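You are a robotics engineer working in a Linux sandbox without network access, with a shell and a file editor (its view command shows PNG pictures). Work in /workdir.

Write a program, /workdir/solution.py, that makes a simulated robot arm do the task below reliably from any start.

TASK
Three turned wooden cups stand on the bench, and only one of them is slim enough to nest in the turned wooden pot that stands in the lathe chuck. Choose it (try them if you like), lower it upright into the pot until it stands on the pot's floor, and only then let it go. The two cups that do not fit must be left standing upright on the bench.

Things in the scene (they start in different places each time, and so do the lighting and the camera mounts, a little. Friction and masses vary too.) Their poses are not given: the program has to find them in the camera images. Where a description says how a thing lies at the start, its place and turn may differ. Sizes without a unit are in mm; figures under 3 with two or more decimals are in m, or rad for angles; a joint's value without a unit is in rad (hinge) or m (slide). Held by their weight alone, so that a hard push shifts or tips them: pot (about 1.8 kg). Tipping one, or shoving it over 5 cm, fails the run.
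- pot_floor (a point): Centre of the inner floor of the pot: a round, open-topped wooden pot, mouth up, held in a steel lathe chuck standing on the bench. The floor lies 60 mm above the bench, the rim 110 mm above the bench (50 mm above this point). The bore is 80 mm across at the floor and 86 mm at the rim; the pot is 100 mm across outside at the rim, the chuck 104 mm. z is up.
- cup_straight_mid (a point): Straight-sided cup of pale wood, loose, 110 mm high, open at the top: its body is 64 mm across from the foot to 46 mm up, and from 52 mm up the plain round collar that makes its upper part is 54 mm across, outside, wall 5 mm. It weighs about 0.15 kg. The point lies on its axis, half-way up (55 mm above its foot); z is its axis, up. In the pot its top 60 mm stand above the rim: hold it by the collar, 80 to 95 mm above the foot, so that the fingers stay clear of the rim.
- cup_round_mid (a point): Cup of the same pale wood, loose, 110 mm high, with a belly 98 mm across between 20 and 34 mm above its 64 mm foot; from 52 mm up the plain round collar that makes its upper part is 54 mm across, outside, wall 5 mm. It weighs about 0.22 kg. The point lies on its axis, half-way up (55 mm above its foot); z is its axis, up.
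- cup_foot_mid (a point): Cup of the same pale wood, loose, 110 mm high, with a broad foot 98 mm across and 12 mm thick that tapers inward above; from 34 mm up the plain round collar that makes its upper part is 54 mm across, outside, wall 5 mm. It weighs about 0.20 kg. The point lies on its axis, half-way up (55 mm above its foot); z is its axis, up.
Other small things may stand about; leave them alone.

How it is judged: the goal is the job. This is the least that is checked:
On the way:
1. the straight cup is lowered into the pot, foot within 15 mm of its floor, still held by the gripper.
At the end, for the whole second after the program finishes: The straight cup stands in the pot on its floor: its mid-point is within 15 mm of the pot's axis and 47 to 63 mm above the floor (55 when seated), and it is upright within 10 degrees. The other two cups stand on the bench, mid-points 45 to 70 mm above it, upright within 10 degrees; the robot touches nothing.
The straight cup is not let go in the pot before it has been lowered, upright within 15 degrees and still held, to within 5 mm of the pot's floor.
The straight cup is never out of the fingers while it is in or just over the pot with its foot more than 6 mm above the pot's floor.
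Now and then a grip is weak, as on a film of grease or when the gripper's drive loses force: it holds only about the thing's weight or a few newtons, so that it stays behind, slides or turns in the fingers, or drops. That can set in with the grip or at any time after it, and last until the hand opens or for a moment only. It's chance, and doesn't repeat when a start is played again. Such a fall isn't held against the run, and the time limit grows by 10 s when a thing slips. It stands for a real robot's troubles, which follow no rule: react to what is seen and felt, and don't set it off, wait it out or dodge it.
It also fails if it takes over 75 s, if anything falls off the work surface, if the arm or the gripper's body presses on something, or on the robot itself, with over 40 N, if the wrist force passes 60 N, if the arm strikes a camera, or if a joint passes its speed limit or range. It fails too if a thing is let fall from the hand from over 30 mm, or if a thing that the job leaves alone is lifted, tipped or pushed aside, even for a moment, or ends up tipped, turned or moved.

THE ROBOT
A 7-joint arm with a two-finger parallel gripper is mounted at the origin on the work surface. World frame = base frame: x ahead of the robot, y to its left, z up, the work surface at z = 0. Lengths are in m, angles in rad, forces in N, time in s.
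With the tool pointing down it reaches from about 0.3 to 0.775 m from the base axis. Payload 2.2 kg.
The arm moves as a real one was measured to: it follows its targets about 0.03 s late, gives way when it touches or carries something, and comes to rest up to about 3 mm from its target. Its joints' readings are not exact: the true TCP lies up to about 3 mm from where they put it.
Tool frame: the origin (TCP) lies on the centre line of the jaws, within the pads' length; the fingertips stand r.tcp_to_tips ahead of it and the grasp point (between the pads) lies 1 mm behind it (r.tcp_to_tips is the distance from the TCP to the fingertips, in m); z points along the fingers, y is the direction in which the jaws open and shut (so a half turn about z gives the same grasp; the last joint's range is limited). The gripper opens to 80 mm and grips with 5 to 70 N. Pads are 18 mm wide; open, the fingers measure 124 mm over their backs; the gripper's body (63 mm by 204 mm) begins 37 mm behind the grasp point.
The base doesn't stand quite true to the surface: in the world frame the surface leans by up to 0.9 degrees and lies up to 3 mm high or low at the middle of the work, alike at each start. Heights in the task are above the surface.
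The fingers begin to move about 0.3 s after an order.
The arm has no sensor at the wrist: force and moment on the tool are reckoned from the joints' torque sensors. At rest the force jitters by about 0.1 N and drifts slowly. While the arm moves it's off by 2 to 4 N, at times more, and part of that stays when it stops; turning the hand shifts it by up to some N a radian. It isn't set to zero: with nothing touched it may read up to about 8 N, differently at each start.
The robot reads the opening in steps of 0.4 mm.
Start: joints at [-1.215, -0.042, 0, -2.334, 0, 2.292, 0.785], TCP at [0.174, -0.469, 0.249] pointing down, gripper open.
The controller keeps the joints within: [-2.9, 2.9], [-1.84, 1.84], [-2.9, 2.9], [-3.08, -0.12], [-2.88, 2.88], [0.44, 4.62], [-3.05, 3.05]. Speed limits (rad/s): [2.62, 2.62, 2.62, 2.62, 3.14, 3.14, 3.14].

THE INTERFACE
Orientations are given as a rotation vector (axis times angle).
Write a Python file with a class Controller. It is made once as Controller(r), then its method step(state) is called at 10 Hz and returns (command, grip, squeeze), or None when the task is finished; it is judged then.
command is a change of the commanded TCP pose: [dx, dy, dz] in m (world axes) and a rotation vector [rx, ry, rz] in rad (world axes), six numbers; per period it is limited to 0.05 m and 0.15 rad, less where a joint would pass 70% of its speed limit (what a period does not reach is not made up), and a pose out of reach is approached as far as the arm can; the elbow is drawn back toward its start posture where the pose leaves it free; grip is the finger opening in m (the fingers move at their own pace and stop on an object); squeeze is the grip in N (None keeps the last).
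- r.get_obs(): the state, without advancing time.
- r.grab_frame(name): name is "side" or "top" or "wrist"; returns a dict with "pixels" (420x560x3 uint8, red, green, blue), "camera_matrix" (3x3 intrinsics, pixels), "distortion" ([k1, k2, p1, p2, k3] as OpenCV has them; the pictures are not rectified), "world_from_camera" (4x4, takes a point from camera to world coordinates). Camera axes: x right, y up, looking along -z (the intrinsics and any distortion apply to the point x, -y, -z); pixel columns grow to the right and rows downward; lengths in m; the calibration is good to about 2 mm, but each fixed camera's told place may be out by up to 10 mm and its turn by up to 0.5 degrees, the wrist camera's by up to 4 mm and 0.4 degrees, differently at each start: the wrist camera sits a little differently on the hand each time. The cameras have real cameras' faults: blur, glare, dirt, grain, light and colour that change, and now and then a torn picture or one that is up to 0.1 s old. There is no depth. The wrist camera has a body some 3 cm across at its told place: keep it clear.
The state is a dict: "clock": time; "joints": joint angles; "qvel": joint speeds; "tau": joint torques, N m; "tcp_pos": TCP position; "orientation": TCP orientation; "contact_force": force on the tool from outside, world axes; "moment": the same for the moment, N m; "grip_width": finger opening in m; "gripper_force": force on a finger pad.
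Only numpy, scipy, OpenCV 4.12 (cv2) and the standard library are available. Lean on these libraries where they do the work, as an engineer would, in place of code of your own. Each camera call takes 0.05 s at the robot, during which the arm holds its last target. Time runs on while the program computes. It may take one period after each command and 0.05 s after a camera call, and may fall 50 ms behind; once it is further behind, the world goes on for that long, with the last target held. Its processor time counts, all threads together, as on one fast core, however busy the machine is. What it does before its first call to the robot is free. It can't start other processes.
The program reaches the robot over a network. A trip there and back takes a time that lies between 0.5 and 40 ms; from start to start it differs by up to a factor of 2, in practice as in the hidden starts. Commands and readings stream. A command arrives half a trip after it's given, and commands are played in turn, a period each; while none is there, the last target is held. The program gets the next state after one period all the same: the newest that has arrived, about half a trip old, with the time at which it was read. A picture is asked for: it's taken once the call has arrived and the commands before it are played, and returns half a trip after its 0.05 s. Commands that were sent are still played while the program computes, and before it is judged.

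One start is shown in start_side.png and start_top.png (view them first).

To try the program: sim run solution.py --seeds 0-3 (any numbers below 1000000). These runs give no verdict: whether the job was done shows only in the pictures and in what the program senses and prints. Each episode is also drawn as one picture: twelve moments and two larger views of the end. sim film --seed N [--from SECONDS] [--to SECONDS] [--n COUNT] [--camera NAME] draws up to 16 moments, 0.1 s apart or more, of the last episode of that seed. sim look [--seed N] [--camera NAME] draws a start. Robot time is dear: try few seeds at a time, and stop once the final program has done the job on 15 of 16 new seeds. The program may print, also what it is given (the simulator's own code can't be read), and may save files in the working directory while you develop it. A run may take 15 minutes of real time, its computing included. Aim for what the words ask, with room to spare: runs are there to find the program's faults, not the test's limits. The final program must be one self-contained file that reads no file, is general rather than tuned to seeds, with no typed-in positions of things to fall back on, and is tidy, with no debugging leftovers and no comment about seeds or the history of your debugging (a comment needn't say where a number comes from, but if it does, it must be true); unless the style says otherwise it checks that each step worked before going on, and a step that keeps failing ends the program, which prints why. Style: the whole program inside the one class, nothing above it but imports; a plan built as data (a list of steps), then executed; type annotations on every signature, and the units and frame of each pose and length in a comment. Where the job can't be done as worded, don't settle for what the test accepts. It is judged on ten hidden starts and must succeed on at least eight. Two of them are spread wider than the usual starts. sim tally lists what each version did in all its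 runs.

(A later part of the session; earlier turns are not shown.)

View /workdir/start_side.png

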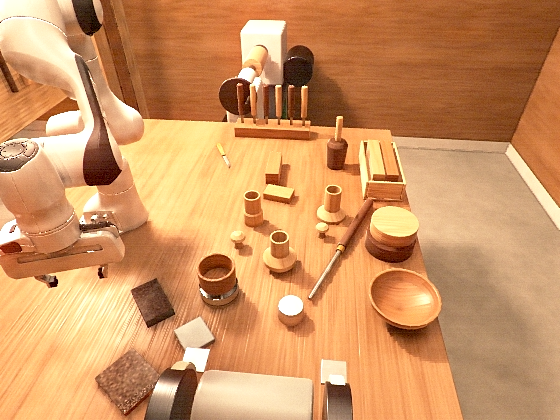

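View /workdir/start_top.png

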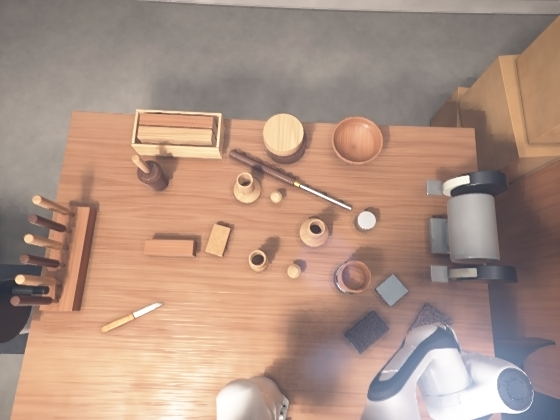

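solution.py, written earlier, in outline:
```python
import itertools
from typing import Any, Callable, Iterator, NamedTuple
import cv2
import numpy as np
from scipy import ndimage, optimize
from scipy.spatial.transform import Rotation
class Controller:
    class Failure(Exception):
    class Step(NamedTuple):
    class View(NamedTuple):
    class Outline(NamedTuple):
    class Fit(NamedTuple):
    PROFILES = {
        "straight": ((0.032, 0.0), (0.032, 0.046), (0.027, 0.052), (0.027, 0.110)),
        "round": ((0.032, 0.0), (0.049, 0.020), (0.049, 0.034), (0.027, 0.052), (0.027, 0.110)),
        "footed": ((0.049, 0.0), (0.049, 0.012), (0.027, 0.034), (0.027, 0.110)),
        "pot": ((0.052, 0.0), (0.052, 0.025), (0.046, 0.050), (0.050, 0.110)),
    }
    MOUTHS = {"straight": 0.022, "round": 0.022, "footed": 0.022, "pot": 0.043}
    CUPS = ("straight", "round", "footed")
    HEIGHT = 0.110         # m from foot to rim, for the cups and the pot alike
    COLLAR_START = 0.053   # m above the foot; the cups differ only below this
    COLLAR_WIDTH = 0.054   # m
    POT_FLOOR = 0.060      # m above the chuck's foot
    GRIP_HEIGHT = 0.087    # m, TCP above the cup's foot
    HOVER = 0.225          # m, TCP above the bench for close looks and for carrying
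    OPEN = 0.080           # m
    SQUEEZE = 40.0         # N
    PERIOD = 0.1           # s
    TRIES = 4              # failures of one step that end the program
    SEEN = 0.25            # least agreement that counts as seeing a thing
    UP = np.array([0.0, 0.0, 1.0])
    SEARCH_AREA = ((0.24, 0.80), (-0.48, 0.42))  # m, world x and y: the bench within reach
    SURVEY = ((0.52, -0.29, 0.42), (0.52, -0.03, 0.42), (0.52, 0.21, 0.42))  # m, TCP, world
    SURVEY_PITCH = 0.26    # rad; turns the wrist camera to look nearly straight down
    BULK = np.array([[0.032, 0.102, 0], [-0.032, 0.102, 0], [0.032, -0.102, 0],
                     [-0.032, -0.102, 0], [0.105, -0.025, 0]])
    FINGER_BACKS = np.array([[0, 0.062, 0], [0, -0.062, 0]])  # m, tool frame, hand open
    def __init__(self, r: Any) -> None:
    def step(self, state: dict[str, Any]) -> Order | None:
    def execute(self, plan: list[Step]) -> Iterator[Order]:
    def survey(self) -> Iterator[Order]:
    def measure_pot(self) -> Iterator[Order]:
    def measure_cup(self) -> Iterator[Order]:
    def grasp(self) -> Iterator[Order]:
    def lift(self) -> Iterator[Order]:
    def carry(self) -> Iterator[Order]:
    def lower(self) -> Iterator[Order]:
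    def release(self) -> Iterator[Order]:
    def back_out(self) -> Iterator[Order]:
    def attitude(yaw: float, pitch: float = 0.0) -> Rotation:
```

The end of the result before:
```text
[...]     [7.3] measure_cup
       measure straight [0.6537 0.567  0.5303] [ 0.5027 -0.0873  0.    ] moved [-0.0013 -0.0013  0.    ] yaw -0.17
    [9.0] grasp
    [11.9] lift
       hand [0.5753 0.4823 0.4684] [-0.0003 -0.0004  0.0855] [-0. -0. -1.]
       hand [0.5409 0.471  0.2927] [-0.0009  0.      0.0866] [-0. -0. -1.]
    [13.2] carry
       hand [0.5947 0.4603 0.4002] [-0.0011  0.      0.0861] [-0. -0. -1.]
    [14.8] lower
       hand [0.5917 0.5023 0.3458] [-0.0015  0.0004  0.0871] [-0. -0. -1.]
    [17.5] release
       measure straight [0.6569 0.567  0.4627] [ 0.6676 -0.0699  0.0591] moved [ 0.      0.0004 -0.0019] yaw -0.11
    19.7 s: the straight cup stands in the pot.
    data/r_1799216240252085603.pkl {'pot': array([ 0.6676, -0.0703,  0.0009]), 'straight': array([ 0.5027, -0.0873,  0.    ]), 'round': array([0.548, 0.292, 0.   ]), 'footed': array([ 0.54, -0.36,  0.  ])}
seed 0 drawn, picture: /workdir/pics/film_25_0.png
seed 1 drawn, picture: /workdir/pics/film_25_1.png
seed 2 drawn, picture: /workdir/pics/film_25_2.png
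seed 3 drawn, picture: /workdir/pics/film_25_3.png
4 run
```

View /workdir/pics/film_25_0.png

```bash
cd /workdir; cat > ov.py <<'E'
import pickle,glob,cv2,numpy as np,sys
from solution import Controller
from scipy.spatial.transform import Rotation as R
np.set_printoptions(precision=4,suppress=True,linewidth=200)
c=Controller.__new__(Controller)
def vw(f,fr):
    c.state=f['state']; P=f['world_from_camera']
    if fr=='t': P=np.linalg.inv(c.tool_pose())@P
    return c.make_view(f,P,.006),P
def draw(f,v,kind,foot,axis):
    im=cv2.undistort(f['pixels'],f['camera_matrix'],f['distortion'])[...,::-1].copy()
    for p in c.project(v,c.outline(v,kind,foot,axis).points): cv2.circle(im,(int(round(p[0])),int(round(p[1]))),1,(0,255,0),-1)
    return im
if __name__=='__main__':
  ims=[]
  for n in sys.argv[1:]:
    d=pickle.load(open(n,'rb'))
    for i,fr,kind,fit in d['fits']:
        f=d['frames'][i]; v,P=vw(f,fr)
        if fr=='t': print(P[:3,3])
        im=draw(f,v,kind,fit[1],fit[2]); cv2.putText(im,'%s %.1f'%(f['tag'],f['state']['clock']),(5,20),0,.6,(255,255,255),2); ims.append(im)
  ims=ims[:16]
  while len(ims)%4: ims.append(ims[0]*0)
  cv2.imwrite('m.png',np.vstack([np.hstack(ims[i:i+4]) for i in range(0,len(ims),4)]))
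E
python3 ov.py data/r_1799216241706908427.pkl data/r_1799216240542335027.pkl
cat > lg.py <<'E'
import pickle,sys,numpy as np
np.set_printoptions(precision=4,suppress=True,linewidth=200)
d=pickle.load(open(sys.argv[1],'rb'))
for t,s,p in d['log']:
    if float(sys.argv[2])<=s['clock']<=float(sys.argv[3]): print('%5.2f %-8s'%(s['clock'],t),s['tcp_pos'],((s['tcp_pos']-p[:3])*1e3).round(1),s['contact_force'].round(1),'%.4f %.1f'%(s['grip_width'],s['gripper_force']))
E
python3 lg.py data/r_1799216241706908427.pkl 11 21
```

View /workdir/m.png

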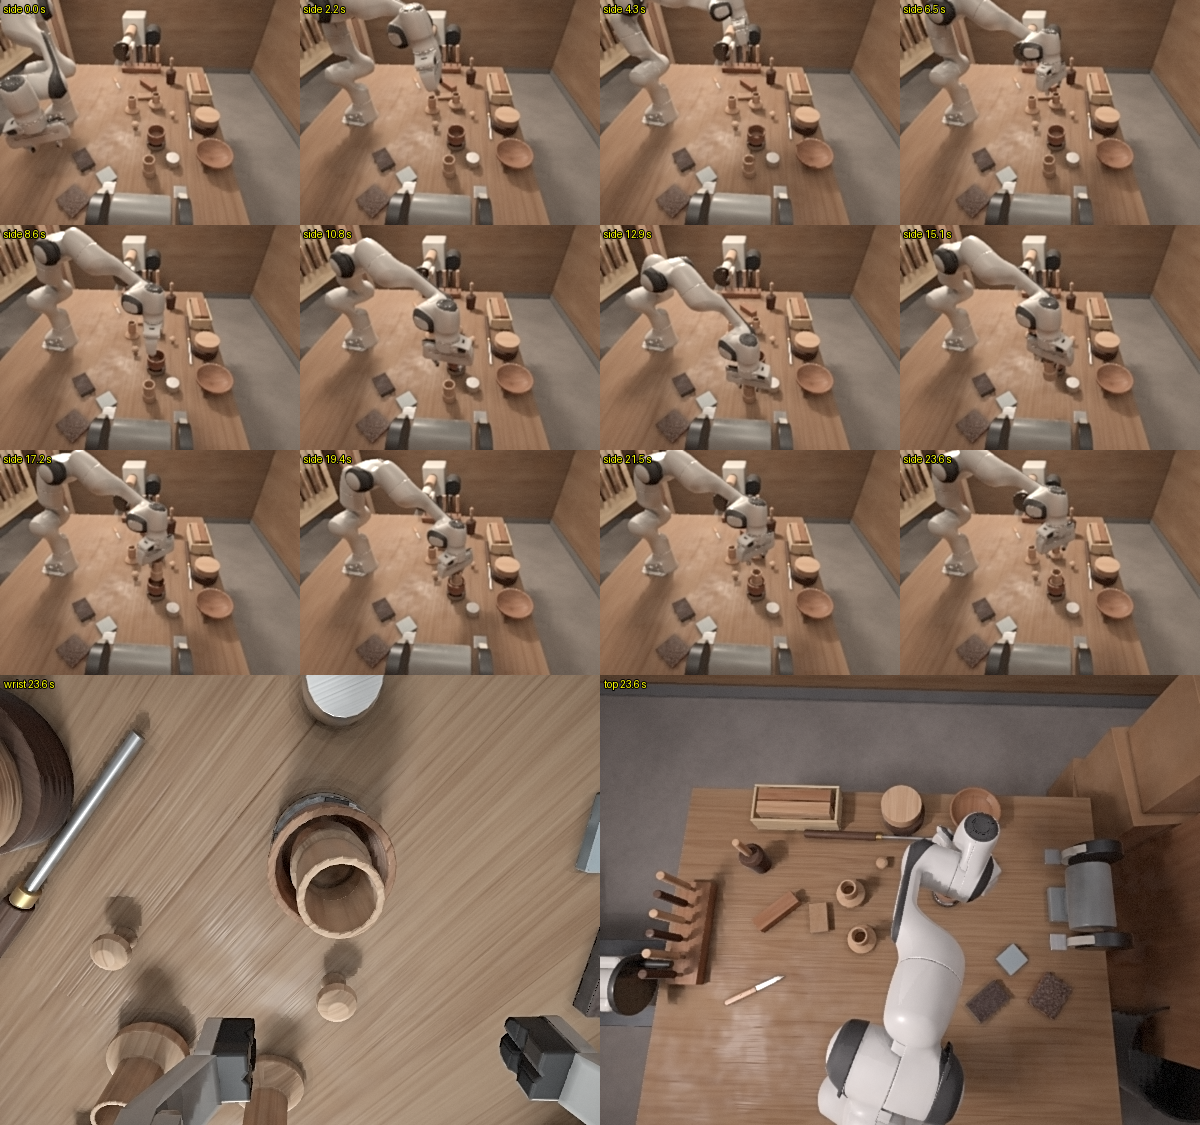

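```text
[ 0.0802 -0.0252 -0.0847]
[ 0.0802 -0.0252 -0.0844]
[ 0.08   -0.0254 -0.0847]
[ 0.0802 -0.0252 -0.0847]
[ 0.0802 -0.0252 -0.0847]
[ 0.0802 -0.0252 -0.0846]
[ 0.0802 -0.0251 -0.0848]
[ 0.0802 -0.0252 -0.0847]
11.06 grasp    [ 0.488  -0.13    0.1418] [-0.8 -0.6 11.4] [ 2.4  2.9 -0.9] 0.0802 0.0
11.16 grasp    [ 0.4884 -0.1301  0.1314] [-0.4 -0.6  1. ] [ 2.3  1.9 -1.4] 0.0802 0.0
11.26 grasp    [ 0.4887 -0.1301  0.1285] [-0.1 -0.6 -1.9] [ 1.5  1.4 -0.6] 0.0802 0.0
11.36 grasp    [ 0.4893 -0.1303  0.1299] [ 0.5 -0.8 -0.5] [ 2.1  1.5 -0.3] 0.0802 0.0
11.46 grasp    [ 0.4893 -0.1301  0.1303] [ 0.5 -0.7  3.7] [ 2.   1.3 -0.2] 0.0802 0.0
11.56 grasp    [ 0.4888 -0.1293  0.1299] [ 0.   0.1 10.7] [ 2.6  1.5 -0. ] 0.0802 0.0
11.66 grasp    [ 0.4877 -0.1288  0.1266] [-1.1  0.7 15. ] [2.3 1.2 0.9] 0.0802 0.0
11.76 grasp    [ 0.4875 -0.1291  0.1178] [-1.3  0.4 13.7] [ 2.3  2.3 -0.8] 0.0802 0.0
11.86 grasp    [ 0.4873 -0.1291  0.108 ] [-1.5  0.3 11.3] [ 1.8  0.9 -0.4] 0.0802 0.0
11.96 grasp    [ 0.4872 -0.129   0.101 ] [-1.6  0.4 11.8] [2.3 1.5 0.4] 0.0802 0.0
12.06 grasp    [ 0.4871 -0.129   0.0947] [-1.7  0.5  9.3] [2.  1.3 1.2] 0.0802 0.0
12.16 grasp    [ 0.4871 -0.129   0.0876] [-1.7  0.5  2.2] [ 2.6  1.6 -0.4] 0.0802 0.0
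12.26 grasp    [ 0.4875 -0.1292  0.0843] [-1.3  0.3 -1.1] [ 1.8  2.2 -0.5] 0.0802 0.0
12.36 grasp    [ 0.4885 -0.1294  0.0853] [-0.3  0.1 -0.1] [1.8 1.9 0.2] 0.0802 0.0
12.46 grasp    [ 0.4887 -0.1294  0.0857] [-0.1  0.   0.3] [ 1.3  1.8 -0.1] 0.0802 0.0
12.56 grasp    [ 0.4886 -0.1294  0.0857] [-0.2  0.   0.3] [1.7 1.9 0.2] 0.0758 0.0
12.66 grasp    [ 0.4886 -0.1295  0.0857] [-0.2  0.   0.3] [1.2 2.1 0.2] 0.0668 0.0
12.76 grasp    [ 0.4886 -0.1296  0.0857] [-0.2 -0.1  0.3] [1.3 2.  0.5] 0.0569 0.2
12.86 grasp    [ 0.4886 -0.1297  0.0857] [-0.2 -0.3  0.3] [0.9 1.8 1.2] 0.0525 40.0
12.96 lift     [ 0.4886 -0.1297  0.0857] [-0.2 -0.3 -6.3] [1.2 1.7 1.2] 0.0525 40.0
13.22 lift     [ 0.4886 -0.1296  0.0863] [ -0.2  -0.1 -18.9] [ 1.3  2.  -2.5] 0.0525 39.9
13.32 lift     [ 0.4894 -0.1296  0.0935] [  0.6  -0.2 -31.6] [ 1.9  2.9 -4.1] 0.0525 39.9
13.42 lift     [ 0.4904 -0.13    0.1114] [  1.6  -0.6 -33.5] [ 2.1  2.1 -3.5] 0.0525 39.9
13.52 lift     [ 0.4903 -0.1301  0.1349] [  1.5  -0.7 -29.8] [ 2.5  2.7 -2.3] 0.0525 39.9
13.62 lift     [ 0.4891 -0.1299  0.1558] [  0.3  -0.4 -28.7] [ 1.3  2.  -3.2] 0.0525 39.9
13.72 lift     [ 0.4885 -0.1297  0.1737] [ -0.3  -0.3 -30.7] [ 1.3  2.8 -4.1] 0.0525 39.9
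13.82 lift     [ 0.489  -0.1299  0.1928] [  0.2  -0.5 -24.8] [ 3.1  2.2 -4. ] 0.0525 39.9
13.92 lift     [ 0.4889 -0.13    0.2123] [  0.1  -0.5 -11.9] [ 1.6  2.7 -2.7] 0.0525 39.9
14.02 lift     [ 0.4881 -0.1297  0.2239] [-0.7 -0.2 -0.3] [ 2.3  2.3 -1.2] 0.0525 39.9
14.12 lift     [ 0.4878 -0.1296  0.2257] [-1.  -0.1  1.5] [ 2.   2.2 -2.1] 0.0525 39.9
14.22 carry    [ 0.4874 -0.1295  0.224 ] [ 0.7  3.1 -0.1] [ 2.7  2.6 -2.6] 0.0525 39.9
14.49 carry    [ 0.4875 -0.13    0.2238] [ 4.8  9.  -0.3] [ 2.1  3.2 -1.5] 0.0525 39.9
14.59 carry    [ 0.4859 -0.1336  0.2234] [ 9.2 14.8 -0.7] [ 3.4  4.9 -2.1] 0.0525 39.9
14.69 carry    [ 0.4808 -0.142   0.2231] [12.3 19.1 -1. ] [ 3.   3.9 -2.2] 0.0525 39.9
14.79 carry    [ 0.4734 -0.1537  0.2234] [15.  23.2 -0.6] [ 2.8  3.6 -2.2] 0.0525 39.9
14.89 carry    [ 0.4643 -0.1678  0.2236] [16.  25.  -0.3] [ 1.8  5.  -2.5] 0.0525 39.9
14.99 carry    [ 0.4537 -0.1844  0.2234] [15.5 24.2 -0.4] [ 2.6  3.4 -2.3] 0.0525 39.9
15.09 carry    [ 0.4431 -0.201   0.2233] [15.1 23.4 -0.5] [ 1.6  3.4 -1.4] 0.0525 39.9
15.19 carry    [ 0.4332 -0.2163  0.2233] [15.4 23.9 -0.4] [ 2.   5.5 -2.7] 0.0525 39.9
15.29 carry    [ 0.4233 -0.2318  0.2232] [15.5 24.2 -0.4] [ 0.6  6.3 -2.3] 0.0525 39.9
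15.39 carry    [ 0.413  -0.2479  0.2232] [15.4 23.9 -0.4] [ 0.5  6.  -2.5] 0.0525 39.9
15.49 carry    [ 0.4028 -0.2638  0.2231] [15.3 23.8 -0.4] [ 0.4  5.7 -2.4] 0.0525 39.9
15.59 carry    [ 0.3925 -0.2793  0.2231] [15.1 24.2 -0.3] [-0.7  5.9 -2.8] 0.0525 39.9
15.69 carry    [ 0.3817 -0.2945  0.2233] [12.4 21.6 -0. ] [-0.6  6.9 -2.5] 0.0525 39.9
15.79 carry    [ 0.3714 -0.3095  0.2239] [ 8.2 16.1  0.6] [-1.9  6.  -2.5] 0.0525 39.9
15.89 carry    [ 0.364  -0.3214  0.2238] [ 4.9 10.5  0.5] [-3.1  6.  -3.1] 0.0525 39.9
15.99 carry    [ 0.3596 -0.329   0.2232] [ 2.5  6.1 -0. ] [-2.8  5.8 -2.2] 0.0525 39.9
16.09 carry    [ 0.3568 -0.3336  0.2232] [-0.3  1.5 -0.1] [-2.5  5.5 -1.6] 0.0525 39.9
16.19 carry    [ 0.3553 -0.3358  0.2234] [-1.8 -0.7  0.1] [-2.8  5.4 -1.8] 0.0525 39.9
16.29 carry    [ 0.356  -0.3351  0.2234] [-1.1 -0.   0.1] [-2.6  6.2 -1.9] 0.0525 39.9
16.39 lower    [ 0.3568 -0.3342  0.2233] [-0.3  0.9  3.8] [-2.9  5.9 -2.1] 0.0525 39.9
16.66 lower    [ 0.3575 -0.3349  0.2226] [ 0.4  0.2 10.7] [-3.   6.2 -1. ] 0.0525 39.9
16.76 lower    [ 0.3572 -0.3345  0.2183] [ 0.2  0.6 14.1] [-2.6  5.8 -0.4] 0.0525 39.9
16.86 lower    [ 0.3571 -0.3347  0.2091] [ 0.1  0.4 12.5] [-2.4  7.2 -1.4] 0.0525 39.9
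16.96 lower    [ 0.3572 -0.3348  0.1998] [ 0.2  0.3 10.8] [-2.8  6.3 -2. ] 0.0525 39.9
17.06 lower    [ 0.3574 -0.3348  0.1931] [ 0.4  0.3 11.6] [-2.4  5.8 -0.8] 0.0525 39.9
17.16 lower    [ 0.3572 -0.3348  0.1863] [ 0.2  0.4 12.4] [-2.6  6.8 -0.3] 0.0525 39.9
17.26 lower    [ 0.3571 -0.3348  0.1784] [ 0.1  0.4 12.1] [-2.7  6.5 -1. ] 0.0525 39.9
17.36 lower    [ 0.3571 -0.3348  0.1704] [ 0.2  0.4 11.7] [-1.5  6.4 -2.1] 0.0525 39.9
17.46 lower    [ 0.3572 -0.3348  0.1629] [0.3 0.4 8.1] [-1.8  6.5 -1. ] 0.0525 39.9
17.56 lower    [ 0.3572 -0.3349  0.1562] [0.2 0.3 1.4] [-2.8  6.5 -2.1] 0.0525 39.9
17.66 lower    [ 0.3574 -0.3351  0.1534] [ 0.4  0.1 -1.5] [-2.6  6.6 -2.7] 0.0525 39.9
17.76 lower    [ 0.3576 -0.3352  0.154 ] [ 0.7 -0.1  0.6] [-2.4  7.2 -1.9] 0.0525 39.9
17.86 lower    [ 0.3577 -0.3352  0.1542] [ 0.7 -0.1  2.2] [-2.3  7.4 -1.6] 0.0525 39.9
17.96 lower    [ 0.3575 -0.3349  0.1537] [0.5 0.3 3.1] [-2.7  7.3 -1.8] 0.0525 39.9
18.06 lower    [ 0.3574 -0.3348  0.1523] [0.4 0.4 3.1] [-2.4  7.  -1.5] 0.0525 39.9
18.16 lower    [ 0.3575 -0.3349  0.1504] [0.5 0.3 2.7] [-2.5  6.2 -1.2] 0.0525 39.9
18.26 lower    [ 0.3575 -0.3349  0.149 ] [0.5 0.3 2.6] [-2.1  5.8 -1.1] 0.0525 39.9
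18.36 lower    [ 0.3575 -0.3349  0.1478] [0.6 0.3 2.8] [-2.5  6.  -0.8] 0.0525 39.9
18.46 lower    [ 0.3575 -0.3349  0.1464] [0.5 0.3 2.9] [-3.   5.5 -0.7] 0.0525 39.9
18.56 lower    [ 0.3575 -0.3348  0.1449] [0.5 0.3 2.8] [-2.9  5.6 -1.3] 0.0525 39.9
18.66 lower    [ 0.3576 -0.3352  0.1445] [0.7 0.  3.8] [-3.4  6.1  2.5] 0.0525 40.0
18.76 lower    [ 0.3575 -0.3353  0.1444] [ 0.6 -0.1  3.7] [-3.9  5.8  4.8] 0.0525 40.0
18.86 lower    [ 0.3574 -0.3354  0.1443] [ 0.5 -0.3  3.6] [-4.1  6.1  5.9] 0.0525 40.0
18.96 lower    [ 0.3575 -0.3354  0.1443] [ 0.6 -0.2  3.6] [-3.9  5.7  5.7] 0.0525 40.0
19.06 release  [ 0.3575 -0.3354  0.1443] [ 0.6 -0.3  3.6] [-4.2  5.9  5.8] 0.0525 40.0
19.34 release  [ 0.3575 -0.3355  0.1443] [ 0.6 -0.3  3.6] [-4.5  5.8  6.2] 0.0525 40.0
19.44 release  [ 0.3575 -0.3355  0.1443] [ 0.6 -0.3  3.6] [-4.3  5.9  6. ] 0.0525 40.0
19.54 release  [ 0.3575 -0.3355  0.1443] [ 0.6 -0.3  3.6] [-4.4  5.4  6.4] 0.0525 40.0
19.64 release  [ 0.3576 -0.3352  0.1434] [ 0.6 -0.   2.7] [-2.8  5.4  0.6] 0.0565 0.0
19.74 release  [ 0.358  -0.3347  0.1413] [1.  0.5 0.6] [-3.2  5.2 -0.2] 0.0656 0.0
19.84 release  [ 0.358  -0.335   0.1412] [1.  0.2 0.5] [-3.3  5.1  0. ] 0.0754 0.0
19.94 release  [ 0.3578 -0.3352  0.1412] [0.8 0.  0.5] [-3.1  5.1 -0.2] 0.0794 0.0
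20.04 release  [ 0.3579 -0.3351  0.1411] [ 1.1  0.1 -5.5] [-3.3  4.9 -0.1] 0.0798 0.0
20.14 release  [ 0.3582 -0.3353  0.142 ] [  1.7  -0.1 -16.7] [-3.3  5.6 -1.5] 0.0802 0.0
20.24 release  [ 0.3585 -0.3359  0.1489] [  2.4  -0.8 -27.7] [-3.2  5.2 -3.4] 0.0802 0.0
20.34 release  [ 0.3585 -0.3361  0.1648] [  2.8  -1.  -29.7] [-2.2  7.  -2.9] 0.0802 0.0
20.44 release  [ 0.358 -0.336  0.186] [  2.7  -0.9 -26.5] [-1.3  5.7 -1.1] 0.0802 0.0
20.54 release  [ 0.3571 -0.3355  0.2049] [  2.3  -0.4 -25.5] [-1.3  5.8  0.3] 0.0802 0.0
20.64 release  [ 0.3567 -0.3355  0.2212] [  2.3  -0.4 -27.1] [-2.4  5.2 -0.8] 0.0802 0.0
20.74 release  [ 0.3566 -0.3358  0.2386] [  2.6  -0.7 -27.6] [-2.9  5.9 -0.9] 0.0802 0.0
20.84 release  [ 0.3561 -0.3357  0.2573] [  2.4  -0.6 -21. ] [-2.1  5.7 -1.9] 0.0802 0.0
20.94 release  [ 0.3554 -0.3354  0.2743] [ 1.8 -0.3 -9.9] [-2.3  7.  -0.1] 0.0802 0.0
```

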